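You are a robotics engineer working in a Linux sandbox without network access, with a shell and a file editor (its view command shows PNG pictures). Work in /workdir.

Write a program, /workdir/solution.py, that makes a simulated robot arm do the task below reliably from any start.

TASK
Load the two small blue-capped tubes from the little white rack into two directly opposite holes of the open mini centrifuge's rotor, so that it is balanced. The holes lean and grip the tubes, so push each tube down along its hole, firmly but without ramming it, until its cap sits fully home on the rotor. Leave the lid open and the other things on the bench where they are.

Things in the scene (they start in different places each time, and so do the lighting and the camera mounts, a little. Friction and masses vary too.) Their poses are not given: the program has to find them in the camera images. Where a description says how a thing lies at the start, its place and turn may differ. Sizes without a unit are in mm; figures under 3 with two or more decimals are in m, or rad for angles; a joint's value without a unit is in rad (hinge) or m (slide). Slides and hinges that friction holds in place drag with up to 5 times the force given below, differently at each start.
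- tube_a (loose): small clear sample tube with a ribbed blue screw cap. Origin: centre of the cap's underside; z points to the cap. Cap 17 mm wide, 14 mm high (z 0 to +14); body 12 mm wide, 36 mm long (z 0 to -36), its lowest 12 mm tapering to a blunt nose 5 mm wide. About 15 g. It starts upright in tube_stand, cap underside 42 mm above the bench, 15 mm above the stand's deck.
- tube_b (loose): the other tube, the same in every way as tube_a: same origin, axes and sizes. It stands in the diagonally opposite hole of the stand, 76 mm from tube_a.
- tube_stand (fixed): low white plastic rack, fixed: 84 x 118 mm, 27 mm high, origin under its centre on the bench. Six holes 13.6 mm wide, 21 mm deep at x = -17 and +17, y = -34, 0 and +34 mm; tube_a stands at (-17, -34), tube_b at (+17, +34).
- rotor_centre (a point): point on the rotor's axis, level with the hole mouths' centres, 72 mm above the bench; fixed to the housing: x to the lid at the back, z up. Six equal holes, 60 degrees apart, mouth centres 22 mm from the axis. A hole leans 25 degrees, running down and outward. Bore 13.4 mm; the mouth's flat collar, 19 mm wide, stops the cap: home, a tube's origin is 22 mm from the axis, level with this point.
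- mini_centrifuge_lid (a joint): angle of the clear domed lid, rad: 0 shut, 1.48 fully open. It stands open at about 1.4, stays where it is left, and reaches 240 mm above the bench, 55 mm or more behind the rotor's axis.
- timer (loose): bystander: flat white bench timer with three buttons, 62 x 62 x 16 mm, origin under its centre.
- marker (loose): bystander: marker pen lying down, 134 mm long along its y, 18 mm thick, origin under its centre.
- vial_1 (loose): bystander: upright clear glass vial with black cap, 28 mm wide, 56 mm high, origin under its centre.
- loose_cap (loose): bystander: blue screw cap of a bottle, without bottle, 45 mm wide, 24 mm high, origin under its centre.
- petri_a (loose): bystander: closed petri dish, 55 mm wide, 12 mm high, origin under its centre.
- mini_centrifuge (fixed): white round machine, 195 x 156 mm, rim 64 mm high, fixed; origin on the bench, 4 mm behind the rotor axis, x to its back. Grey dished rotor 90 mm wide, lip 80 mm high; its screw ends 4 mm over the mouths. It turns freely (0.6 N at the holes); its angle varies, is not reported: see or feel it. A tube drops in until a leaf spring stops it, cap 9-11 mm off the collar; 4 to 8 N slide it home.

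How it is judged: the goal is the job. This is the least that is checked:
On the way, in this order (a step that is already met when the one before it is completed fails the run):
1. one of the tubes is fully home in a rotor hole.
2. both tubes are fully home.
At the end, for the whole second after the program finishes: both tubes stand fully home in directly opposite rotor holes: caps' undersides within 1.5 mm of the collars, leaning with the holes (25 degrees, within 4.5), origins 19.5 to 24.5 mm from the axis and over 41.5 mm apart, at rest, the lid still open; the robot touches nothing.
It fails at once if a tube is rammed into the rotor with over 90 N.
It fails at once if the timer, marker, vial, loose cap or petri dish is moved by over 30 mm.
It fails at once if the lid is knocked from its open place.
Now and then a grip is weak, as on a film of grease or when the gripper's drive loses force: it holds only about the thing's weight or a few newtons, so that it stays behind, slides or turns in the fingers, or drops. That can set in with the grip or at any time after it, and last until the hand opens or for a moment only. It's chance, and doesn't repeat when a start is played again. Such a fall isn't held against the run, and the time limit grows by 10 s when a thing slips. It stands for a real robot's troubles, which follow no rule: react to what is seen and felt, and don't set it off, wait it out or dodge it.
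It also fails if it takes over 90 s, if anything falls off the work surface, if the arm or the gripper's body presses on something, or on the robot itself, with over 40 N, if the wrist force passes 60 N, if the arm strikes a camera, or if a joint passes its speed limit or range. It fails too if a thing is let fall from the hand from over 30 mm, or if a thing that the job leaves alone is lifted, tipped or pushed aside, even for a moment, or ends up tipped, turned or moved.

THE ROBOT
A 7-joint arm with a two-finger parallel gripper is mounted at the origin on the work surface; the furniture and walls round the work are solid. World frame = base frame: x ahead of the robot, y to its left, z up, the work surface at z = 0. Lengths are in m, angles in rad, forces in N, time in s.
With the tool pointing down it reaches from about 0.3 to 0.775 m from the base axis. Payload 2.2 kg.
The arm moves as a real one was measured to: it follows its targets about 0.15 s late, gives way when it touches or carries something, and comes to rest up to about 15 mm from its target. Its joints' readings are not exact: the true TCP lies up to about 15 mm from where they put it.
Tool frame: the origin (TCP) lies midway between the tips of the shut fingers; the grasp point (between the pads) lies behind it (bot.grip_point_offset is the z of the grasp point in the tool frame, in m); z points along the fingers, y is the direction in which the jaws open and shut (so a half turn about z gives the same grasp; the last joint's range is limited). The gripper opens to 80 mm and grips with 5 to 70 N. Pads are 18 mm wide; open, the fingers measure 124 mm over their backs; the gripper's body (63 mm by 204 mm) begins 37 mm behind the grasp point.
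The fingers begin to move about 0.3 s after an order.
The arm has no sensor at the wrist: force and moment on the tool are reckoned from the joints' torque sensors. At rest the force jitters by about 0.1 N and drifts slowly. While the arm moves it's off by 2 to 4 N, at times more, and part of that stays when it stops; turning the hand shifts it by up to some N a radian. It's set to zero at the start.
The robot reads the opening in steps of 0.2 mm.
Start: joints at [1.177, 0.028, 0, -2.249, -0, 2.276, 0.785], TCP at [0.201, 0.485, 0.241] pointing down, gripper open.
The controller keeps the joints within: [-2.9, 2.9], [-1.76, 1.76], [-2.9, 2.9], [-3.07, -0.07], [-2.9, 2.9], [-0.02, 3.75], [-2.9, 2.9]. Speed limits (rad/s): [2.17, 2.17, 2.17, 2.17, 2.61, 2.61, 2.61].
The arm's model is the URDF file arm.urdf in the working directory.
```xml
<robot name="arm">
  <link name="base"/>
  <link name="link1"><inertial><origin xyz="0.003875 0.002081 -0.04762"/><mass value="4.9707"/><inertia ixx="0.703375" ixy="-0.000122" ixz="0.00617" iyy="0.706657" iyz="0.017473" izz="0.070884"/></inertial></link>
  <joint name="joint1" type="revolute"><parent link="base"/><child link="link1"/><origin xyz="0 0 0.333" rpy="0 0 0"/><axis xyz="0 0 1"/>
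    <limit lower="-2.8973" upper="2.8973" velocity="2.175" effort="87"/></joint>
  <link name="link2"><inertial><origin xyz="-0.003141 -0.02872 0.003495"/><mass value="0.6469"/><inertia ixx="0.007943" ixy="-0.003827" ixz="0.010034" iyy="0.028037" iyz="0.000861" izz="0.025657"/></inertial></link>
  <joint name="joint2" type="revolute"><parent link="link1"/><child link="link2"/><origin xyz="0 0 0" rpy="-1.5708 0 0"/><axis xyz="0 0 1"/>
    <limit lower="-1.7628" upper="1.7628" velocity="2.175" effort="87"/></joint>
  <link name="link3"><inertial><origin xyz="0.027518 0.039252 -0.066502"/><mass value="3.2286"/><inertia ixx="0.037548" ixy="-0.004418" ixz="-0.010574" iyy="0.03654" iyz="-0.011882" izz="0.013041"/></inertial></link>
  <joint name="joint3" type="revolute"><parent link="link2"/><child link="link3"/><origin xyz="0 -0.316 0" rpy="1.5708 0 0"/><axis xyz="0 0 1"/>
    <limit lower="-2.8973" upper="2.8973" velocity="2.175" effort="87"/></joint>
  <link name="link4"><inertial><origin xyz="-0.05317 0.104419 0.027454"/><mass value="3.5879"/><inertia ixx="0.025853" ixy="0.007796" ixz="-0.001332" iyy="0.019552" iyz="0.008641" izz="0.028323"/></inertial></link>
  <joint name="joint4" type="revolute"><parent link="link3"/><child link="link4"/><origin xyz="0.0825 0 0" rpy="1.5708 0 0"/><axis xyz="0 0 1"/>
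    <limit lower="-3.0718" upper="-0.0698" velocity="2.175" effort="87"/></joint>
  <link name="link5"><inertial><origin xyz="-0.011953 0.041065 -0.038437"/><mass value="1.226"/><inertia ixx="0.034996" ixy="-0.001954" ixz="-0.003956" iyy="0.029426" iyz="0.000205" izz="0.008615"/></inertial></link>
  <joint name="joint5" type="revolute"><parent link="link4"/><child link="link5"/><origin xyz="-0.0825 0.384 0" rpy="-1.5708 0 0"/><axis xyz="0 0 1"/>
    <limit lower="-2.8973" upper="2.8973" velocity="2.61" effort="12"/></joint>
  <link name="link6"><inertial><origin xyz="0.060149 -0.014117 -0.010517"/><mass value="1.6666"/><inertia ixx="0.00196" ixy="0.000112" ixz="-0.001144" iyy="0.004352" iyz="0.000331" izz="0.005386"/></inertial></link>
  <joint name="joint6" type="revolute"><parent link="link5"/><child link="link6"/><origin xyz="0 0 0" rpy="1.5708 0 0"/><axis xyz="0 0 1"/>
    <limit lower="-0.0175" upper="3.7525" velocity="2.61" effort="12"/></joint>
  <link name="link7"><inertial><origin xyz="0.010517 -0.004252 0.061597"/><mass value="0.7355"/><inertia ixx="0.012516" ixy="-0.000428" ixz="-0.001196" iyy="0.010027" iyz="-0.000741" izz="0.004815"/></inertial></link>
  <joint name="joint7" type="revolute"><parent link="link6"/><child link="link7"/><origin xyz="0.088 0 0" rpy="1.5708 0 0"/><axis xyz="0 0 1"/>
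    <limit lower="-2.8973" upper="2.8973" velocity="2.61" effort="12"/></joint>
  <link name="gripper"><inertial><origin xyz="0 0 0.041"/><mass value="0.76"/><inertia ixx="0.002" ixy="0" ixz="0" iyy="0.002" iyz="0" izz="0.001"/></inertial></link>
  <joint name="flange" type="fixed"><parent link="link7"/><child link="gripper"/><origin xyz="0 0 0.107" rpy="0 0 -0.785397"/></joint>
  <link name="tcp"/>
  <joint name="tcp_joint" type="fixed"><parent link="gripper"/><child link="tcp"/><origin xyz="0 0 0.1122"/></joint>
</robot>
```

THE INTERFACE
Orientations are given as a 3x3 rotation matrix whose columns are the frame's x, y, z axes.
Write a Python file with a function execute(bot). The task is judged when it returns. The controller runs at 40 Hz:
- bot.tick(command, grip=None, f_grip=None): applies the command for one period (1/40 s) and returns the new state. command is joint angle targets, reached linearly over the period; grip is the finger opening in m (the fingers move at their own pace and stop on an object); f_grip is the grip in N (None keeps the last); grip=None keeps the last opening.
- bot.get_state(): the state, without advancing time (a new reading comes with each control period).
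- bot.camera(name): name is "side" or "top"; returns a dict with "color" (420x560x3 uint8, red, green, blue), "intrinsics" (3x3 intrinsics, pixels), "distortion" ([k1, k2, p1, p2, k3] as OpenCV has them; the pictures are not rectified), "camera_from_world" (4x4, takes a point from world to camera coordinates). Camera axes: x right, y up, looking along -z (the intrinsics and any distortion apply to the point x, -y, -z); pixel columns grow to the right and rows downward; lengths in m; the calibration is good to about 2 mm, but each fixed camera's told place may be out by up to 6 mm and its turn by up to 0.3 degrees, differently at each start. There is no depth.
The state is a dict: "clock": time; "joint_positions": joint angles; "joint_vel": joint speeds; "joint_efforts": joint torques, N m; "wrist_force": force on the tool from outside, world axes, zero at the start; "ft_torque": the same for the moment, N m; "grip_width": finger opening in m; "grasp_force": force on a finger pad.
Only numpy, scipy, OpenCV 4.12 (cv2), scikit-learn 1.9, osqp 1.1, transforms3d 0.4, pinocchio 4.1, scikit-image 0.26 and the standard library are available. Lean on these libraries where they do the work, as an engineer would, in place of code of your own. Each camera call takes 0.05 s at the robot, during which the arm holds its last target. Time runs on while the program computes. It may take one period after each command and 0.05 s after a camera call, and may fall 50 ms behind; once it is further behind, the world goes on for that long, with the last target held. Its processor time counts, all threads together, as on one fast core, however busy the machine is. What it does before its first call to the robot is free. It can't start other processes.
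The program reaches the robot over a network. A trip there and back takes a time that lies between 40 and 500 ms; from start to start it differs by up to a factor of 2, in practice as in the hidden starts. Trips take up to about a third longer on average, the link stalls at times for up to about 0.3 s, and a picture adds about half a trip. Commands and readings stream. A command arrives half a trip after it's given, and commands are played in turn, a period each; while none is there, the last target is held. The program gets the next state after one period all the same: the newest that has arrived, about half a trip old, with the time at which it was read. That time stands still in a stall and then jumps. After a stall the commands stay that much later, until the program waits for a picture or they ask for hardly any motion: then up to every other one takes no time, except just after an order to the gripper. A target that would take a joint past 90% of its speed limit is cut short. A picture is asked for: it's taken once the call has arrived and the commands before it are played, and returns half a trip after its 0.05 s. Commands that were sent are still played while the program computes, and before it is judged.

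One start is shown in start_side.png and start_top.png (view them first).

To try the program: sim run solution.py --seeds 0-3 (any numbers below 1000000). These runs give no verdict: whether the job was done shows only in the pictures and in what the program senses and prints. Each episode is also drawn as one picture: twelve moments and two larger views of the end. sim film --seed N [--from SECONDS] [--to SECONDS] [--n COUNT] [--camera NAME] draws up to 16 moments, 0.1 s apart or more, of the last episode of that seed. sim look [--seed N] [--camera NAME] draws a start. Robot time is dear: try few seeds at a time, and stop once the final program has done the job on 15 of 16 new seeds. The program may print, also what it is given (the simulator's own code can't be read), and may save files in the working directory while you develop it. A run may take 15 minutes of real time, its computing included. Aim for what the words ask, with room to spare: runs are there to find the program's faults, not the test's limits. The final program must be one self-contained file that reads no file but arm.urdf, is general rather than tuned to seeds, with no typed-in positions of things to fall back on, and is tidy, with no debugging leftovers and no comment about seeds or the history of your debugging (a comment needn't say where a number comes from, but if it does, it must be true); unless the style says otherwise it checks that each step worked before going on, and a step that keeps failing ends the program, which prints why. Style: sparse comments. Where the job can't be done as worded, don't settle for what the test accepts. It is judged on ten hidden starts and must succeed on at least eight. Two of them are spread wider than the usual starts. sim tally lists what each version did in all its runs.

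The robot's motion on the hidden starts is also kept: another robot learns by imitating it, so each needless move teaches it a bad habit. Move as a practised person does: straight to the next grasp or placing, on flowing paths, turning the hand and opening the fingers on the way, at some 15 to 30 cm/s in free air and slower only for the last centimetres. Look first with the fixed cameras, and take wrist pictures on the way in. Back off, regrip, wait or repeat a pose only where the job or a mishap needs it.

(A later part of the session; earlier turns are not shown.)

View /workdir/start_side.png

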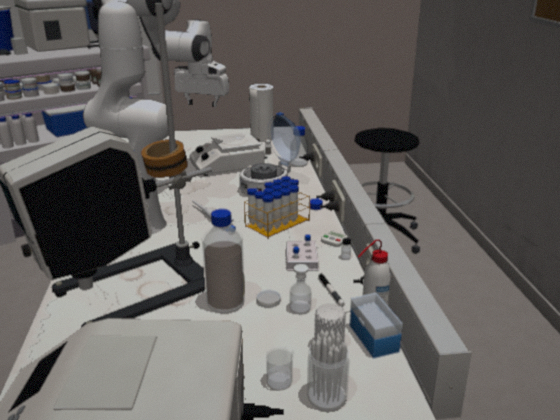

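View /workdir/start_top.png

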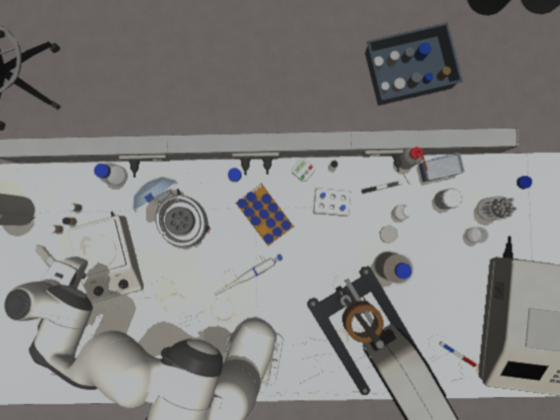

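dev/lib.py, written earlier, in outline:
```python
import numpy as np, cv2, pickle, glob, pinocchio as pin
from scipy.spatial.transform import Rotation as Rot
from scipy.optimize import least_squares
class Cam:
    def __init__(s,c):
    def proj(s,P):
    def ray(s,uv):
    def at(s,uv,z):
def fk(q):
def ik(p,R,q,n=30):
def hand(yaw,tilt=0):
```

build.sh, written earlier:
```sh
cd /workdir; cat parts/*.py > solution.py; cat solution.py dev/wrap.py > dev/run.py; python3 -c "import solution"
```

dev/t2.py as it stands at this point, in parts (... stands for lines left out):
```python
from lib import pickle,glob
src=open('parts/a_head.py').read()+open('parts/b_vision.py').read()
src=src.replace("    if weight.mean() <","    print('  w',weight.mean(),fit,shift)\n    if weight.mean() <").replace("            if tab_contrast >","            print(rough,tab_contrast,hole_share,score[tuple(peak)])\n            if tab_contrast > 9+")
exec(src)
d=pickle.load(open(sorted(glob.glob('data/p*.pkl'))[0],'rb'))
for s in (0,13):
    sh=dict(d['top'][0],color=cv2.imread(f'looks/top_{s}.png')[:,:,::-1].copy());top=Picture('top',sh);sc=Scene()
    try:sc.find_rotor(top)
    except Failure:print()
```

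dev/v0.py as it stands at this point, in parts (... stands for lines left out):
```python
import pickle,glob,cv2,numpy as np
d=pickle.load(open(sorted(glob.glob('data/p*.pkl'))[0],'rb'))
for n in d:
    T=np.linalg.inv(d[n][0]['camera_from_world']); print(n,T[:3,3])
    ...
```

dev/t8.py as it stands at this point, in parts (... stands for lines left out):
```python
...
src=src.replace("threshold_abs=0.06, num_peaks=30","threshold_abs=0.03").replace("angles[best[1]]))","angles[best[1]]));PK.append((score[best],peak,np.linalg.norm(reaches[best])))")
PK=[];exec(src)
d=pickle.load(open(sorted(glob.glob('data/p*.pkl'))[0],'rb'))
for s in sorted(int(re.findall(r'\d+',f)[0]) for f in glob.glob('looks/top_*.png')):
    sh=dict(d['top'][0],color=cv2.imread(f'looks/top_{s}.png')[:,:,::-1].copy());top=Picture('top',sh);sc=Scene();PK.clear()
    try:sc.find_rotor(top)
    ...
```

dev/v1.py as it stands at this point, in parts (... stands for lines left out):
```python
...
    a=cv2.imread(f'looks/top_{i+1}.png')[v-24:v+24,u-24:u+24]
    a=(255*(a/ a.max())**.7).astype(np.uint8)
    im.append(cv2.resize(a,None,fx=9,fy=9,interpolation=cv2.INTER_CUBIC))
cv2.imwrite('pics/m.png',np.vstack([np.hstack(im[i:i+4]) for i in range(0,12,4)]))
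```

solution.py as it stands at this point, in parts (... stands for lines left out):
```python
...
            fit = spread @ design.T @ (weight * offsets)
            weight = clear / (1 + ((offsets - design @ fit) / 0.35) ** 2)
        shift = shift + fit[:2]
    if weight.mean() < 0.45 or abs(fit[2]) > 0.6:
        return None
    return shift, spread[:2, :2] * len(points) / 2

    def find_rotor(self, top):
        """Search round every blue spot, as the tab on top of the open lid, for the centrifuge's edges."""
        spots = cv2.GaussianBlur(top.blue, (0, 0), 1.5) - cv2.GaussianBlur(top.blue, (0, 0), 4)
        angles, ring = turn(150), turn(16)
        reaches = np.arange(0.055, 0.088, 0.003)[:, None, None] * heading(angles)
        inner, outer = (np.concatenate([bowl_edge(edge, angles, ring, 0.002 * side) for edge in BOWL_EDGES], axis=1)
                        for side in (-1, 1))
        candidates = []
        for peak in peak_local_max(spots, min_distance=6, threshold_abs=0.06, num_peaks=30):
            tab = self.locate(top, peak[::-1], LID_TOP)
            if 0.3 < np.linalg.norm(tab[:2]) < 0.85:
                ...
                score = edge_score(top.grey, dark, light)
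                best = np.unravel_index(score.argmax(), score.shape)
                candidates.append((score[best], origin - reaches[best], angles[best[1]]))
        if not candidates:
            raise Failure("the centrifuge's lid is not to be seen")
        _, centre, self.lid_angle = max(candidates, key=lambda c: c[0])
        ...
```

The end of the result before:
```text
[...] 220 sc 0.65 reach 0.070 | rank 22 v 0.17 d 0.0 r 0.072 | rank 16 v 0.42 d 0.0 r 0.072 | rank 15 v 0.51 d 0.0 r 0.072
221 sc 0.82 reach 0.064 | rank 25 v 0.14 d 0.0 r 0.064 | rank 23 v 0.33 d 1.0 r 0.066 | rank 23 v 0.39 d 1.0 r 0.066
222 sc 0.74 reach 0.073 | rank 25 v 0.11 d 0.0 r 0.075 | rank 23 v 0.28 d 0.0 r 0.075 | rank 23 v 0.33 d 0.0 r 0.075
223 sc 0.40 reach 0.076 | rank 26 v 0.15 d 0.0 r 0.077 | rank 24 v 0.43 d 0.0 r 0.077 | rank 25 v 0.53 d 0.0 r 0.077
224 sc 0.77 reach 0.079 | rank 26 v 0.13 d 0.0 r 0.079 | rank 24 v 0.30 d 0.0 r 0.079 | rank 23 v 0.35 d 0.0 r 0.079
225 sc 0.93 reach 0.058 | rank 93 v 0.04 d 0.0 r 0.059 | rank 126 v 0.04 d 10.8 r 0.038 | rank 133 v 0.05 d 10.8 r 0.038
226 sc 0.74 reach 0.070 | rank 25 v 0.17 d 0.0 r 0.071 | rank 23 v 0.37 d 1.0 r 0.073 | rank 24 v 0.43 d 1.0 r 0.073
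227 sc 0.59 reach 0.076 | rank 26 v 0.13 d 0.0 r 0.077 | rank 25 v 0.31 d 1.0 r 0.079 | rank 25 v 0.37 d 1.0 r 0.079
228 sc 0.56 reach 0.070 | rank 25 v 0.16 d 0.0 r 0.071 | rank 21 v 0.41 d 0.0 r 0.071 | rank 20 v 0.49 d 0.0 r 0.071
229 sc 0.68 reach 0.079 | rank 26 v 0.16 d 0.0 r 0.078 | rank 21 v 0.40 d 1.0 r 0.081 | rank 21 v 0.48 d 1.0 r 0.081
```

```bash
cd /workdir && cp solution.py dev/v10.py && python - <<'E'
p='parts/b_vision.py';s=open(p).read()
s=s.replace("""        spots = cv2.GaussianBlur(top.blue, (0, 0), 1.5) - cv2.GaussianBlur(top.blue, (0, 0), 4)
""","""        tint = top.blue / (top.grey + 0.03)  # the tab may be in shade
        spots = cv2.GaussianBlur(tint, (0, 0), 1.5) - cv2.GaussianBlur(tint, (0, 0), 4)
""").replace("threshold_abs=0.06, num_peaks=30","threshold_abs=0.2, num_peaks=45")
open(p,'w').write(s)
E
sh dev/build.sh; cat > dev/t9.py <<'E'
from lib import pickle,glob
import sys,re,time,v10
src=open('parts/a_head.py').read()+open('parts/b_vision.py').read()
src=src.replace("    if weight.mean() < ","    LOG.append((weight.mean(),fit[2],shift,points,weight))\n    if weight.mean() < ")
src=src.replace("        if not candidates:","        CAND[:]=sorted(candidates,key=lambda c:-c[0])\n        if not candidates:")
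LOG=[];CAND=[];exec(src);out=[]
d=pickle.load(open(sorted(glob.glob('data/p*.pkl'))[0],'rb'))
for s in sorted(int(re.findall(r'\d+',f)[0]) for f in glob.glob('looks/top_*.png')):
    sh=dict(d['top'][0],color=cv2.imread(f'looks/top_{s}.png')[:,:,::-1].copy());top=Picture('top',sh);sc=Scene();o=v10.Scene();t=time.process_time()
    try:sc.find_rotor(top)
    except Failure as e:print(s,'NEW FAILS',e,LOG[-1][:2],CAND[0][0]);continue
    t=time.process_time()-t;w,g=LOG[-1][:2]
    try:o.find_rotor(top);df='d %.2fmm lid %+.0f hole %+.1f'%(1e3*np.linalg.norm(o.rotor-sc.rotor),np.degrees(wrap(o.lid_angle-sc.lid_angle)),np.degrees(wrap(6*(o.rotor_angle-sc.rotor_angle))/6))
    except v10.Failure:df='old fails'
    try:
        sc.find_tubes(top,Picture('side',d['side'][0]));c=[round(float(sample(top.blue,sc.project(top,sc.cap(k)[None]))[0]),2) for k in (0,1)],round(1e3*np.linalg.norm(sc.cap(0)-sc.cap(1)),1).item()
    except Failure as e:c='TUBES FAIL'
    print(s,'sc %.2f/%.2f n %d w %.2f g %+.2f t %.2f lid %.0f'%(CAND[0][0],CAND[1][0],len(CAND),w,g,t,np.degrees(wrap(sc.lid_angle))),df,c)
    if w<.57 or df=='old fails' or CAND[0][0]<.5:
        c=np.round(sc.project(top,sc.rotor)).astype(int)-20;a=sh['color'][c[1]:c[1]+40,c[0]:c[0]+40,::-1];im=cv2.resize((255*(a/a.max())**.6).astype('u1'),None,fx=9,fy=9,interpolation=cv2.INTER_CUBIC)
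        P=np.vstack([silhouette(sc.project(top,rotor_corners(sc.x[ROTOR])))[0]]+[sc.project(top,circle(*sc.hole(sc.rotor_angle+k*np.pi/3),.0067,12)) for k in range(6)]+[sc.project(top,sc.rotor+.004*UP)])
        for p in P:cv2.circle(im,tuple(((p-c+.5)*9).astype(int)),1,(0,0,255),-1)
        cv2.putText(im,str(s),(5,20),0,.7,(0,255,0),2);out.append(im)
out+=[out[0]*0]*(-len(out)%4);cv2.imwrite('pics/m.png',np.vstack([np.hstack(out[i:i+4]) for i in range(0,len(out),4)]))
E
OMP_NUM_THREADS=1 python dev/t9.py
```

```text
0 sc 0.62/0.31 n 31 w 0.57 g +0.07 t 0.17 lid 43 d 0.10mm lid +2 hole -0.1 ([0.76, 0.77], 75.9)
1 sc 0.85/0.29 n 32 w 0.68 g +0.16 t 0.16 lid 55 d 0.00mm lid +0 hole +0.0 ([0.83, 0.82], 76.0)
2 sc 0.60/0.26 n 31 w 0.71 g -0.15 t 0.17 lid 38 d 0.00mm lid +0 hole +0.0 ([0.71, 0.72], 74.9)
3 sc 0.86/0.32 n 32 w 0.73 g -0.11 t 0.16 lid 48 d 0.00mm lid +0 hole +0.0 ([0.73, 0.72], 75.3)
4 sc 0.87/0.28 n 32 w 0.67 g +0.06 t 0.17 lid 36 d 0.00mm lid +0 hole +0.0 ([0.8, 0.8], 76.1)
5 sc 0.82/0.26 n 34 w 0.75 g -0.19 t 0.18 lid 36 d 0.00mm lid +0 hole +0.0 ([0.78, 0.77], 74.5)
6 sc 0.81/0.21 n 22 w 0.85 g -0.07 t 0.12 lid 38 d 0.09mm lid +2 hole +0.0 ([0.68, 0.68], 75.3)
7 sc 0.82/0.28 n 34 w 0.60 g +0.17 t 0.17 lid 53 d 0.08mm lid +2 hole -0.0 ([0.82, 0.82], 76.2)
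8 sc 0.90/0.28 n 33 w 0.80 g -0.04 t 0.17 lid 48 d 0.00mm lid +0 hole +0.0 ([0.69, 0.68], 75.6)
9 sc 0.75/0.26 n 32 w 0.76 g -0.06 t 0.16 lid 48 d 0.00mm lid +0 hole +0.0 ([0.7, 0.7], 75.1)
10 sc 0.82/0.25 n 31 w 0.82 g -0.15 t 0.16 lid 34 d 0.00mm lid +0 hole +0.0 ([0.73, 0.72], 74.3)
11 sc 0.84/0.26 n 33 w 0.70 g +0.02 t 0.16 lid 38 d 0.00mm lid +0 hole +0.0 ([0.88, 0.87], 76.3)
12 sc 0.75/0.23 n 30 w 0.71 g -0.21 t 0.16 lid 34 d 0.00mm lid +0 hole +0.0 ([0.75, 0.75], 75.1)
13 sc 0.69/0.24 n 21 w 0.71 g -0.11 t 0.13 lid 41 d 0.00mm lid +0 hole +0.0 ([0.6, 0.61], 74.9)
14 sc 0.77/0.19 n 22 w 0.71 g +0.08 t 0.11 lid 41 d 0.00mm lid +0 hole +0.0 ([0.72, 0.72], 75.9)
15 sc 0.87/0.30 n 31 w 0.69 g -0.03 t 0.17 lid 43 d 0.00mm lid +0 hole +0.0 ([0.77, 0.76], 75.4)
16 sc 0.55/0.29 n 30 w 0.53 g +0.04 t 0.17 lid 41 d 0.00mm lid +0 hole +0.0 ([0.79, 0.79], 75.1)
17 sc 0.86/0.27 n 31 w 0.71 g +0.06 t 0.16 lid 36 d 0.13mm lid -2 hole -0.0 ([0.84, 0.85], 75.9)
18 sc 0.84/0.29 n 34 w 0.77 g +0.01 t 0.18 lid 38 d 0.00mm lid +0 hole +0.0 ([0.79, 0.77], 75.9)
19 sc 0.55/0.19 n 22 w 0.64 g +0.13 t 0.12 lid 41 d 0.00mm lid +0 hole +0.0 ([0.63, 0.63], 75.6)
20 sc 0.83/0.23 n 27 w 0.71 g +0.13 t 0.14 lid 41 d 0.00mm lid +0 hole +0.0 ([0.69, 0.7], 76.6)
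21 sc 0.70/0.22 n 24 w 0.70 g +0.01 t 0.14 lid 34 d 0.01mm lid +2 hole +0.0 ([0.67, 0.68], 75.4)
22 sc 0.87/0.28 n 25 w 0.72 g -0.03 t 0.16 lid 36 d 0.00mm lid +0 hole +0.0 ([0.75, 0.71], 75.3)
23 sc 0.72/0.18 n 22 w 0.77 g -0.11 t 0.13 lid 48 d 0.00mm lid +0 hole +0.0 ([0.66, 0.65], 75.3)
24 sc 0.84/0.27 n 36 w 0.81 g -0.16 t 0.20 lid 36 d 0.00mm lid +0 hole +0.0 ([0.75, 0.76], 74.9)
25 sc 0.79/0.30 n 29 w 0.78 g -0.03 t 0.16 lid 34 d 0.00mm lid +0 hole +0.0 ([0.82, 0.81], 75.6)
26 sc 0.78/0.20 n 21 w 0.78 g -0.04 t 0.13 lid 53 d 0.00mm lid +0 hole +0.0 ([0.57, 0.57], 76.0)
27 sc 0.88/0.32 n 33 w 0.71 g -0.04 t 0.17 lid 41 d 0.00mm lid +0 hole +0.0 ([0.81, 0.81], 74.9)
28 sc 0.63/0.25 n 27 w 0.70 g +0.08 t 0.14 lid 36 d 0.04mm lid +0 hole -0.0 ([0.72, 0.72], 75.5)
29 sc 0.61/0.28 n 32 w 0.67 g -0.16 t 0.16 lid 38 d 0.00mm lid +0 hole +0.0 ([0.76, 0.76], 75.4)
30 sc 0.78/0.18 n 23 w 0.61 g +0.01 t 0.12 lid 48 d 0.14mm lid -2 hole -0.1 ([0.69, 0.69], 76.1)
31 sc 0.84/0.31 n 31 w 0.78 g -0.07 t 0.17 lid 48 d 0.00mm lid +0 hole +0.0 ([0.76, 0.77], 74.8)
32 sc 0.71/0.24 n 24 w 0.72 g -0.11 t 0.15 lid 53 d 0.03mm lid +0 hole +0.0 ([0.63, 0.64], 74.9)
33 sc 0.58/0.19 n 21 w 0.56 g -0.02 t 0.12 lid 38 d 0.00mm lid +0 hole +0.0 ([0.56, 0.56], 76.1)
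34 sc 0.76/0.24 n 31 w 0.62 g +0.01 t 0.17 lid 53 d 0.00mm lid +0 hole +0.0 ([0.71, 0.72], 76.0)
35 sc 0.91/0.23 n 23 w 0.73 g -0.01 t 0.13 lid 43 d 0.00mm lid +0 hole +0.0 ([0.68, 0.67], 75.7)
36 sc 0.91/0.32 n 31 w 0.69 g -0.08 t 0.21 lid 48 d 0.04mm lid +2 hole +0.0 ([0.82, 0.8], 74.9)
37 sc 0.80/0.27 n 27 w 0.76 g +0.05 t 0.20 lid 43 d 0.00mm lid +0 hole +0.0 ([0.67, 0.67], 75.9)
38 sc 0.61/0.25 n 28 w 0.71 g +0.03 t 0.14 lid 41 d 0.00mm lid +0 hole +0.0 ([0.56, 0.57], 76.0)
39 sc 0.78/0.30 n 31 w 0.79 g -0.07 t 0.18 lid 48 d 0.02mm lid +2 hole -0.0 ([0.76, 0.75], 75.2)
40 sc 0.80/0.30 n 32 w 0.72 g -0.13 t 0.15 lid 55 d 0.00mm lid +0 hole +0.0 ([0.82, 0.82], 74.4)
41 sc 0.72/0.24 n 32 w 0.67 g +0.03 t 0.16 lid 41 d 0.00mm lid +0 hole +0.0 ([0.73, 0.74], 75.0)
42 sc 0.62/0.25 n 30 w 0.71 g -0.04 t 0.16 lid 26 d 0.14mm lid +2 hole -0.0 ([0.84, 0.84], 74.1)
43 sc 0.62/0.30 n 32 w 0.59 g -0.22 t 0.16 lid 43 d 0.00mm lid +0 hole +0.0 ([0.86, 0.86], 74.9)
44 sc 0.73/0.19 n 24 w 0.74 g +0.02 t 0.12 lid 41 d 0.06mm lid -2 hole -0.0 ([0.61, 0.6], 75.6)
45 sc 0.79/0.24 n 29 w 0.78 g -0.24 t 0.17 lid 55 d 0.04mm lid -2 hole -0.1 ([0.81, 0.83], 75.2)
46 sc 0.77/0.25 n 33 w 0.69 g -0.00 t 0.16 lid 55 d 0.00mm lid +0 hole +0.0 ([0.83, 0.82], 75.6)
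47 sc 0.90/0.29 n 30 w 0.83 g -0.08 t 0.15 lid 41 d 0.00mm lid +0 hole +0.0 ([0.78, 0.78], 75.1)
48 sc 0.63/0.26 n 29 w 0.71 g +0.02 t 0.15 lid 41 d 0.11mm lid +0 hole +0.0 ([0.79, 0.79], 75.0)
49 sc 0.63/0.22 n 25 w 0.68 g -0.01 t 0.13 lid 36 d 0.00mm lid +0 hole +0.0 ([0.64, 0.63], 75.4)
111 sc 0.67/0.28 n 32 w 0.75 g +0.10 t 0.15 lid 48 old fails ([0.79, 0.8], 76.7)
200 sc 0.87/0.31 n 31 w 0.82 g -0.03 t 0.16 lid 34 d 0.11mm lid +0 hole -0.0 ([0.79, 0.77], 75.8)
201 sc 0.90/0.27 n 32 w 0.79 g -0.15 t 0.20 lid 36 d 0.06mm lid +2 hole -0.0 ([0.8, 0.79], 73.9)
202 sc 0.90/0.28 n 29 w 0.80 g -0.05 t 0.15 lid 46 d 0.00mm lid +0 hole +0.0 ([0.81, 0.81], 75.2)
203 sc 0.59/0.25 n 33 w 0.71 g +0.14 t 0.19 lid 34 d 0.04mm lid +2 hole -0.0 ([0.82, 0.81], 75.0)
204 sc 0.73/0.27 n 32 w 0.79 g +0.05 t 0.19 lid 36 d 0.00mm lid +0 hole +0.0 ([0.84, 0.84], 75.8)
205 sc 0.69/0.26 n 34 w 0.77 g +0.06 t 0.20 lid 38 old fails ([0.68, 0.7], 76.0)
206 sc 0.49/0.25 n 22 w 0.53 g -0.06 t 0.13 lid 36 d 0.15mm lid -2 hole +0.0 ([0.65, 0.65], 74.3)
207 sc 0.45/0.26 n 33 w 0.52 g -0.08 t 0.25 lid 43 d 0.00mm lid +0 hole +0.0 ([0.69, 0.68], 75.4)
208 sc 0.81/0.33 n 33 w 0.68 g -0.11 t 0.21 lid 48 d 0.05mm lid +2 hole +0.0 ([0.81, 0.81], 75.4)
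209 sc 0.84/0.24 n 27 w 0.66 g +0.10 t 0.16 lid 50 d 0.07mm lid +0 hole +0.1 ([0.76, 0.76], 76.5)
210 sc 0.84/0.27 n 36 w 0.72 g +0.01 t 0.19 lid 43 d 0.00mm lid +0 hole +0.0 ([0.83, 0.84], 75.2)
211 sc 0.67/0.28 n 32 w 0.77 g -0.06 t 0.18 lid 38 d 0.00mm lid +0 hole +0.0 ([0.82, 0.82], 74.5)
212 sc 0.66/0.19 n 24 w 0.66 g -0.15 t 0.14 lid 48 d 0.00mm lid +0 hole +0.0 ([0.58, 0.59], 75.4)
213 sc 0.76/0.22 n 24 w 0.74 g -0.00 t 0.19 lid 41 d 0.00mm lid +0 hole +0.0 ([0.66, 0.65], 75.7)
214 sc 0.82/0.24 n 21 w 0.73 g +0.08 t 0.13 lid 41 d 0.00mm lid +0 hole +0.0 ([0.64, 0.65], 75.6)
215 sc 0.64/0.26 n 29 w 0.54 g +0.11 t 0.22 lid 46 d 0.16mm lid +2 hole -0.1 ([0.84, 0.84], 75.8)
216 sc 0.58/0.31 n 30 w 0.62 g -0.17 t 0.21 lid 46 d 0.12mm lid +2 hole -0.1 ([0.81, 0.81], 74.8)
217 sc 0.85/0.18 n 23 w 0.69 g -0.12 t 0.15 lid 46 d 0.00mm lid +0 hole +0.0 ([0.83, 0.82], 75.1)
218 sc 0.68/0.25 n 34 w 0.73 g -0.06 t 0.19 lid 46 d 0.00mm lid +0 hole +0.0 ([0.74, 0.75], 75.0)
219 sc 0.77/0.23 n 25 w 0.77 g -0.01 t 0.21 lid 53 d 0.00mm lid +0 hole +0.0 ([0.71, 0.73], 74.2)
220 sc 0.65/0.17 n 20 w 0.60 g -0.03 t 0.17 lid 38 d 0.00mm lid +0 hole +0.0 ([0.59, 0.6], 75.1)
221 sc 0.84/0.19 n 22 w 0.71 g -0.06 t 0.13 lid 46 d 0.07mm lid +2 hole +0.0 ([0.57, 0.57], 74.3)
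222 sc 0.74/0.21 n 21 w 0.70 g -0.01 t 0.12 lid 50 d 0.00mm lid +0 hole +0.0 ([0.68, 0.67], 74.9)
223 sc 0.40/0.27 n 32 w 0.54 g -0.26 t 0.21 lid 38 d 0.00mm lid +0 hole +0.0 ([0.72, 0.72], 75.0)
224 sc 0.77/0.25 n 21 w 0.69 g +0.01 t 0.13 lid 46 d 0.00mm lid +0 hole +0.0 ([0.68, 0.68], 75.3)
225 sc 0.93/0.29 n 34 w 0.79 g -0.06 t 0.19 lid 38 d 0.05mm lid +2 hole -0.0 ([0.78, 0.78], 75.5)
226 sc 0.70/0.31 n 29 w 0.64 g -0.02 t 0.19 lid 50 d 0.07mm lid +0 hole +0.0 ([0.72, 0.72], 74.5)
227 sc 0.59/0.21 n 24 w 0.59 g +0.09 t 0.12 lid 38 d 0.09mm lid +0 hole +0.0 ([0.66, 0.66], 75.3)
228 sc 0.56/0.22 n 28 w 0.61 g +0.03 t 0.16 lid 36 d 0.00mm lid +0 hole +0.0 ([0.64, 0.63], 76.1)
229 sc 0.69/0.24 n 28 w 0.76 g +0.03 t 0.16 lid 38 d 0.06mm lid +0 hole -0.0 ([0.62, 0.62], 75.6)
```

View /workdir/pics/m.png

```bash
cd /workdir && cat parts/a_head.py parts/e_job.py
```

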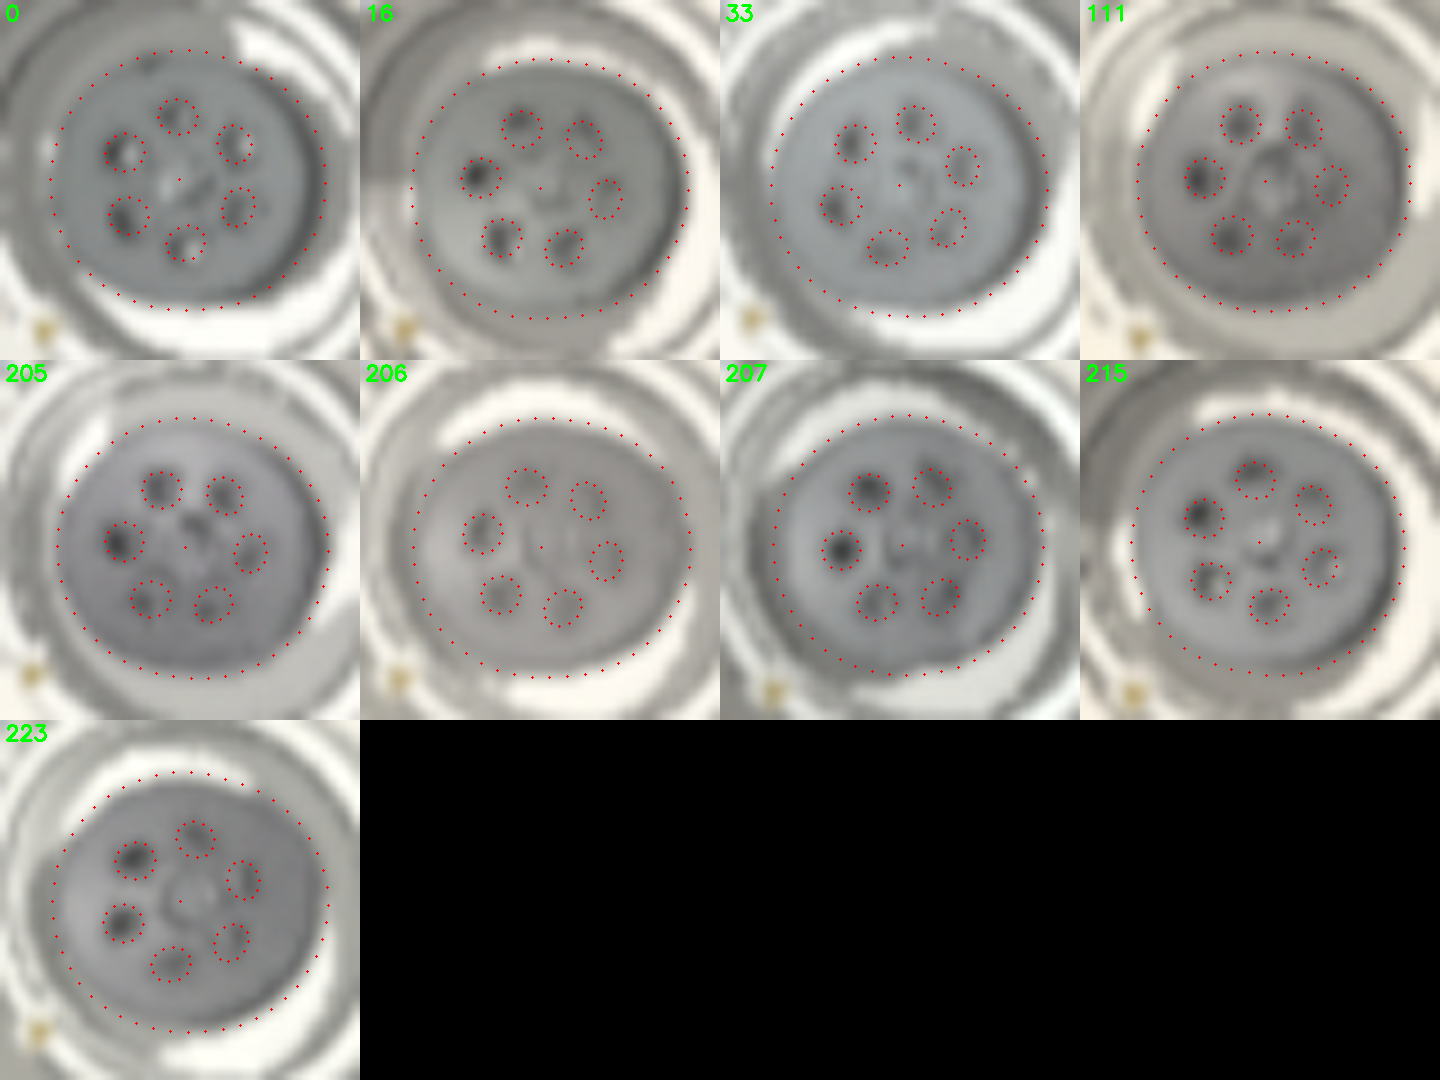

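```text
"""Load two sample tubes into opposite holes of a mini centrifuge's rotor.

Neither the joint readings nor the camera poses are exact enough for the holes, so one Kalman
filter estimates their errors together with the places of the tubes and the rotor, from pictures
of those things and of the dark parts of the wrist. Each tube is slid into its hole as far as the
leaf spring and then pressed home with the fingertips, since fingers round the cap would land on
the rotor first.
"""
from collections import deque
from dataclasses import dataclass, replace
from itertools import combinations, product

import cv2
import numpy as np
import pinocchio as pin
from scipy import ndimage, signal
from scipy.spatial import ConvexHull
from scipy.spatial.transform import Rotation
from skimage.feature import peak_local_max
from skimage.measure import label, regionprops

DT = 1 / 40
UP = np.array([0.0, 0.0, 1.0])

CAP_HEIGHT, BODY_LENGTH = 0.014, 0.036
LYING_CAP_Z, LYING_PITCH = 0.009, np.radians(6)
STAND_SIZE = np.array([0.042, 0.059, 0.027])  # half length, half width, height
STAND_PIVOTS = np.array(list(product((-0.017, 0.017), (-0.034, 0, 0.034), [0.022])))  # a loose tube tips about these
STAND_CAP_Z, TUBE_SPACING = 0.049, 0.076
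ROTOR_Z, ROTOR_RADIUS, HOLE_CIRCLE = 0.072, 0.045, 0.022
HOLE_LEAN = np.radians(25)
LID_TOP = 0.24


class Failure(Exception):
    """A step of the job could not be done."""


def unit(v):
    return v / np.linalg.norm(v, axis=-1, keepdims=True)


def heading(angle):
    return np.stack([np.cos(angle), np.sin(angle), np.zeros_like(angle)], axis=-1)


def bearing(vector):
    return np.arctan2(vector[1], vector[0])


def wrap(angle):
    return (angle + np.pi) % (2 * np.pi) - np.pi


def turn(count):
    return np.linspace(0, 2 * np.pi, count, endpoint=False)


def circle(centre, axis, radius, count=48):
    return centre + radius * heading(turn(count)) @ pin.Quaternion.FromTwoVectors(UP, axis).matrix().T


def place(frame, points):
    return np.asarray(points) @ frame.rotation.T + frame.translation


# ---------------------------------------------------------------- kinematics

MODEL = pin.buildModelFromUrdf("arm.urdf")
DATA = MODEL.createData()
TCP, FLANGE = MODEL.getFrameId("tcp"), MODEL.getFrameId("gripper")
FOREARM, WRIST = MODEL.getFrameId("link5"), MODEL.getFrameId("link6")
LIMIT_MARGIN = 0.12


def pose(q, frame=TCP):
    pin.forwardKinematics(MODEL, DATA, q)
    return pin.updateFramePlacement(MODEL, DATA, frame).copy()


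def jacobian(q, frame=TCP):
    return pin.computeFrameJacobian(MODEL, DATA, q, frame, pin.LOCAL_WORLD_ALIGNED).copy()


def solve_ik(position, rotation, posture, loyalty=0.02):
    """Joint angles for a tool pose, drawn towards a posture; high `loyalty` gives up orientation for it."""
    weight = np.array([30, 30, 30, 1, 1, 1])
    pull = np.array([1, 1, 4, 1, 1, 1, 1]) * loyalty
    q = posture.copy()
    for _ in range(25):
        tool = pose(q)
        error = np.r_[position - tool.translation, pin.log3(rotation @ tool.rotation.T)] * weight
        jac = jacobian(q) * weight[:, None]
        excess = q - np.clip(q, MODEL.lowerPositionLimit + LIMIT_MARGIN, MODEL.upperPositionLimit - LIMIT_MARGIN)
        step = np.linalg.solve(jac.T @ jac + np.diag(pull**2 + 5 * (excess != 0)),
                               jac.T @ error + pull**2 * (posture - q) - 5 * excess)
        size = np.abs(step).max()
        q += step * min(1, 0.4 / (size + 1e-12))
        if size < 1e-4:
            break
    return q


# ---------------------------------------------------------------- the job

RELEASE_WIDTH, PRESS_WIDTH, EMPTY_WIDTH = 0.026, 0.002, 0.008
GRIP_FORCE, WEAK_GRIP = 50, 2
TOUCH_FORCE, BLOCKED_FORCE, PRESS_FORCE, MAX_PRESS_FORCE = 3, 7, 13, 25
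FINGERTIP_GIVE = 0.002
# From the collar to the cap: at the spring, with the body in the hole, with the nose in it, and before it.
SPRING_GAP, ENTERED_GAP, NOSE_IN_GAP, HOVER_GAP = 0.010, 0.021, 0.027, BODY_LENGTH + 0.014
CARRY_Z, EMPTY_Z, INNER_REACH = 0.2, 0.17, 0.37
# Where to try next, outwards and sideways, when the tube's nose lands beside the hole.
SEARCH = np.array([[4, 0], [-4, 0], [9, 0], [2, 5], [2, -5], [14, 0], [-9, 0]]) / 1000
MAX_MISHAPS = 4


class Slip(Exception):
    """The tube is no longer where the hand should have it."""


class Job:
    def __init__(self, bot):
        self.scene = Scene()
        self.arm = Arm(bot, self.scene)
        self.way_out = []
        self.first_pictures = None
        self.seen_at_rotor = False
        self.back = None  # angle of the chosen hole on the lid's side
        self.loaded = {}  # tube: 0 for the back hole, pi for the front one

    def run(self):
        scene = self.scene
        top, side = self.first_pictures = self.arm.pictures()
        scene.find_rotor(top)
        scene.find_tubes(top, side)
        self.calibrate(top, side)
        self.back = scene.nearest_hole(scene.lid_angle)
        first = min((0, 1), key=lambda tube: plan_grasp(scene, tube, self.back).cost
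                    + plan_grasp(scene, 1 - tube, self.back + np.pi).cost)
        waiting = [first, 1 - first]
        for _ in range(2 + MAX_MISHAPS):
            tube = max(waiting, key=scene.standing)  # a standing tube may be in a fallen one's way
            if self.load(tube):
                waiting.remove(tube)
            if not waiting:
                break
        else:
            raise Failure("the tubes keep slipping")
        self.withdraw()
        self.check_loaded(self.arm.picture("top"))
        print("Both tubes are home in opposite holes.")

    def load(self, tube):
        slot = self.choose_slot(tube)
        grasp = plan_grasp(self.scene, tube, self.back + slot)
        if np.isinf(grasp.cost):
            raise Failure("there is no room to grasp a tube")
        try:
            self.pick(grasp)
            self.back += self.insert(grasp, self.back + slot)
            self.press(grasp, self.back + slot)
        except Slip as slip:
            print(f"Mishap: {slip}; looking for the tube.")
            if not self.recover(grasp, self.back + slot):
                return False
        self.loaded[tube] = slot
        return True

    def choose_slot(self, tube):
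        """A tube picked up lying is held at such a slant that only the front hole can take it."""
        slots = (0, np.pi) if self.scene.standing(tube) else (np.pi,)
        free = [slot for slot in slots if slot not in self.loaded.values()]
        if not free:
            raise Failure("the fallen tube can't be brought to the free hole")
        return free[0]

    def calibrate(self, top, side):
        seen = [self.scene.see_wrist(picture, self.arm.q) for picture in (top, side)]
        if self.arm.width > 0.035:
            self.scene.see_pad(side, self.arm.q, self.arm.width)
        return any(seen)

    def locate_hand(self):
        self.arm.hold(0.125)
        if not any(self.calibrate(*self.arm.pictures()) for _ in range(3)):
            raise Failure("the wrist is not to be seen in either camera")

    def check_loaded(self, top):
        """See that the loaded tubes are in their holes, and how far the rotor has turned."""
        angles = [self.scene.cap_in_rotor(top, self.back + slot) for slot in self.loaded.values()]
        if None in angles:
            raise Failure("a pressed tube is not to be seen in its hole")
        backs = np.array(angles) - list(self.loaded.values())
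        if np.ptp(backs) > 0.5:
            raise Failure("the tubes are not in opposite holes")
        self.back = backs.mean()

    def travel(self, way_in, rotation, posture, height, until=lambda: False):
        """Leave by the last way out, cross above the furniture and arrive by `way_in`."""
        legs, self.way_out = self.way_out, []
        start, end = legs[-1].end if legs else self.arm.aim, way_in[0].end
        across = (end - start) * [1, 1, 0]
        distance = np.linalg.norm(across)
        if distance > 0.02:
            room = np.clip(distances(np.array([start, end]), FURNITURE) - 0.04, 0, 0.05)
            climb, descent = np.outer(np.minimum(0.3, room / distance), across)
            if start[2] < height - 0.01:
                start = np.r_[(start + climb)[:2], height]
                legs.append(Leg(start, FAST, 0.05))
            above = np.r_[(end - descent)[:2], height]
            middle = (start + above) / 2
            if distance > 0.4 and np.linalg.norm(middle[:2]) < INNER_REACH:
                legs.append(Leg(np.r_[INNER_REACH * unit(middle[:2]), max(start[2], height)], FAST, 0.5))
            legs.append(Leg(above, FAST, 0.97))
        return self.arm.move(legs + way_in, rotation, posture, 0.6, until)

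    def withdraw(self, angle=0.6):
        """Move aside, towards the stand, out of the top camera's view of the rotor."""
        rotor = bearing(self.scene.rotor)
        side = np.sign(bearing(self.scene.stand.translation) - rotor)
        aside = INNER_REACH * heading(rotor + side * angle) + CARRY_Z * UP
        legs, self.way_out = self.way_out, []
        start = legs[-1].end if legs else self.arm.aim
        if start[2] < EMPTY_Z:
            legs.append(Leg(np.r_[(0.8 * start + 0.2 * aside)[:2], EMPTY_Z], FAST, 0.1))
        upright = Rotation.from_euler("xz", [np.pi, self.scene.lid_angle]).as_matrix()
        self.arm.move(legs + [Leg(aside, FAST)], upright, posture_at(aside, upright), 0.6)
        self.arm.hold(0.1)

    def pick(self, grasp):
        arm, scene = self.arm, self.scene
        point = grasp.point(scene)
        arm.grip(grasp.opening)
        way_in = [Leg(point + 0.045 * UP, 0.22)]
        if self.loaded and not scene.strays[grasp.tube].any():
            way_in += [Leg(point + 0.015 * UP, NEAR), Leg(point, SLOW)]
            self.travel(way_in, grasp.rotation, grasp.posture, EMPTY_Z)
        else:
            self.travel(way_in + [Leg(point + 0.03 * UP, NEAR)], grasp.rotation, grasp.posture, EMPTY_Z)
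            self.locate_hand()
            point, rest = grasp.point(scene), arm.force
            if arm.move([Leg(point + 0.016 * UP, 0.06), Leg(point, SLOW)],
                        until=lambda: (arm.force - rest)[2] > 10):
                self.way_out = [Leg(point + 0.035 * UP, NEAR, 0)]
                raise Slip("the fingers landed on something")
        arm.settle(0.002)
        self.shut()
        if self.loaded:
            self.check_loaded(arm.picture("top"))
        self.confirm_grip(grasp)

    def shut(self):
        self.arm.grip(0, GRIP_FORCE)
        self.arm.hold(0.35)

    def confirm_grip(self, grasp):
        arm = self.arm
        arm.yield_across = UP
        arm.hold(1.0, lambda: arm.width < 0.0175 and arm.state["grasp_force"] > WEAK_GRIP)
        arm.yield_across = None
        self.way_out = [Leg(arm.aim + 0.035 * UP, NEAR, 0)]
        if not 0.013 < arm.width < 0.018:
            self.release(grasp.opening)
            raise Slip("the fingers did not shut on the cap")
        self.scene.take(grasp.tube, arm.q)

    def release(self, opening=RELEASE_WIDTH):
        self.arm.grip(opening)
        if not self.arm.hold(2.0, lambda: self.arm.width > opening - 0.007):
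            raise Failure("the gripper does not open")

    def carry(self, grasp, way_in, rotation, until):
        """Travel with the tube; a grip that fails while the tube is still in the stand is taken afresh."""
        arm = self.arm
        origin, posture = arm.aim, posture_at(way_in[-1].end, rotation)

        def weak():
            return arm.state["grasp_force"] < WEAK_GRIP and np.linalg.norm(arm.aim - origin) < 0.02

        for _ in range(MAX_MISHAPS):
            ended = self.travel(way_in, rotation, posture, CARRY_Z, lambda: self.empty() or weak() or until())
            if self.empty():
                raise Slip("the tube slipped out of the fingers")
            if np.linalg.norm(arm.aim - origin) > 0.05:
                return ended
            print("Mishap: the grip is weak; gripping again.")
            arm.move([Leg(origin, SLOW)])
            self.release()
            self.shut()
            self.confirm_grip(grasp)
        raise Failure("the grip stays weak")

    def empty(self):
        return self.arm.width < EMPTY_WIDTH

    def insert(self, grasp, hole):
        """Slide the tube into its hole as far as the leaf spring and let go; returns how far the rotor turned."""
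        arm, scene = self.arm, self.scene
        rotation, axis = grasp.at_hole(scene, hole), scene.hole(hole)[1]
        sideways = heading(hole + np.pi / 2)
        shift, rest, trim = np.zeros(3), arm.force, arm.trim

        def at(gap):
            return scene.hole(hole)[0] + shift + (gap + CAP_HEIGHT / 2) * axis - rotation @ scene.x[HELD]

        def gap():
            return np.linalg.norm(arm.tool.translation - at(0))

        def slide_in():
            return [Leg(at(BODY_LENGTH + 0.007), 0.025), Leg(at(SPRING_GAP), 0.03)]

        def blocked():
            nonlocal rest, trim
            if gap() > HOVER_GAP - 0.002:
                rest, trim = arm.force, arm.trim
            push = (arm.force - rest) @ axis
            arm.yield_across = axis if gap() < BODY_LENGTH - 0.002 or push > TOUCH_FORCE else None
            return push > (PRESS_FORCE if gap() < NOSE_IN_GAP else BLOCKED_FORCE) or self.empty()

        way_in = [Leg(at(HOVER_GAP + 0.02), 0.2), Leg(at(HOVER_GAP), 0.06)]
        if self.seen_at_rotor:
            stopped = self.carry(grasp, way_in + slide_in(), rotation, blocked)
        else:
            self.carry(grasp, way_in, rotation, blocked)
            self.locate_hand()
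            self.seen_at_rotor = True
            stopped = arm.move(slide_in(), rotation, until=blocked)
        trials = iter(SEARCH)
        while stopped and gap() > ENTERED_GAP:
            arm.hold(0.25)
            if blocked():
                arm.relax(trim)
                lift = Leg(at(max(gap(), BODY_LENGTH) + 0.007), 0.06)
                if self.empty():
                    raise Slip("the tube slipped out at the hole")
                trial = next(trials, None)
                if trial is None:
                    arm.move([lift])
                    raise Failure("the tube does not find its hole")
                print("Mishap: the tube landed beside the hole; trying next to it.")
                step = trial @ [np.cross(sideways, axis), sideways] - shift
                shift = shift + step
                arm.move([lift, Leg(lift.end + step, SLOW)], rotation)
            stopped = arm.move(slide_in()[1:], rotation, until=blocked)
        if stopped:
            arm.relax(trim)
        turned = (arm.tool.translation - at(0) + shift) @ sideways / HOLE_CIRCLE
        self.release()
        arm.yield_across = None
        return turned

    def press(self, grasp, hole):
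        """Push the cap home with the leading edge of the shut fingertips."""
        arm = self.arm
        mouth, axis = self.scene.hole(hole)
        rotation = grasp.at_hole(self.scene, hole)
        edge = -np.sign(grasp.tilt) * PAD_HALF_WIDTH * rotation[:, 0]
        home = mouth + (CAP_HEIGHT - FINGERTIP_GIVE) * axis - edge
        if np.linalg.norm(arm.aim - home) > 0.05:
            self.travel([Leg(home + 0.04 * axis, 0.2)], rotation, posture_at(home, rotation), EMPTY_Z)
        back, midway = arm.push_direction(axis), home + SPRING_GAP / 2 * axis

        def gap():
            return (place(arm.tool, rotation.T @ edge) - edge - home) @ axis

        def firm():
            push = (arm.force - rest) @ axis
            if push > TOUCH_FORCE:
                arm.yield_across = back
            return push > MAX_PRESS_FORCE or push > PRESS_FORCE and gap() < 0.001 and arm.speed < 0.015

        for _ in range(2):
            arm.move([Leg(midway + 0.0125 * back, 0.07)], rotation, rounding=0.25)
            arm.grip(PRESS_WIDTH)
            arm.hold(1.5, lambda: arm.width < RELEASE_WIDTH - 0.001)
            rest, trim = arm.force, arm.trim
            if not arm.move([Leg(midway - 0.022 * back, 0.025)], until=firm):
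                arm.hold(0.8, firm)
            arm.hold(0.2)
            force = (arm.force - rest) @ axis
            arm.relax(trim)
            self.way_out = [Leg(home + 0.03 * axis, NEAR, 0)]
            if force > 0.8 * PRESS_FORCE and -0.005 < gap() < 0.003:
                print(f"Tube pressed with {force:.0f} N; it stopped {1000 * gap():+.1f} mm from the expected depth.")
                return
        raise Slip("the cap did not go home")

    def recover(self, grasp, hole):
        """Find a lost tube again. If it has dropped into its hole, press it home and return True."""
        arm, scene, tube = self.arm, self.scene, grasp.tube
        arm.yield_across = None
        for angle in (0.6, 1.1):
            self.withdraw(angle)
            pictures = arm.pictures()
            dropped_in = scene.cap_in_rotor(pictures[0], hole, SPRING_GAP)
            if dropped_in is not None:
                self.back += dropped_in - hole
                self.press(grasp, dropped_in)
                return True
            if self.loaded:
                self.check_loaded(pictures[0])
                other = scene.hole(self.back + self.loaded[1 - tube])[0]
            else:
                scene.find_holes(pictures[0])
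                self.back, other = scene.nearest_hole(scene.lid_angle), scene.cap(1 - tube)
            if scene.find_fallen(tube, pictures, self.first_pictures, other):
                return False
        raise Failure("a fallen tube is not to be seen")


def execute(bot):
    job = Job(bot)
    try:
        job.run()
    except Failure as failure:
        print(f"Stopped: {failure}.")
        if job.way_out:
            job.arm.move(job.way_out)
```

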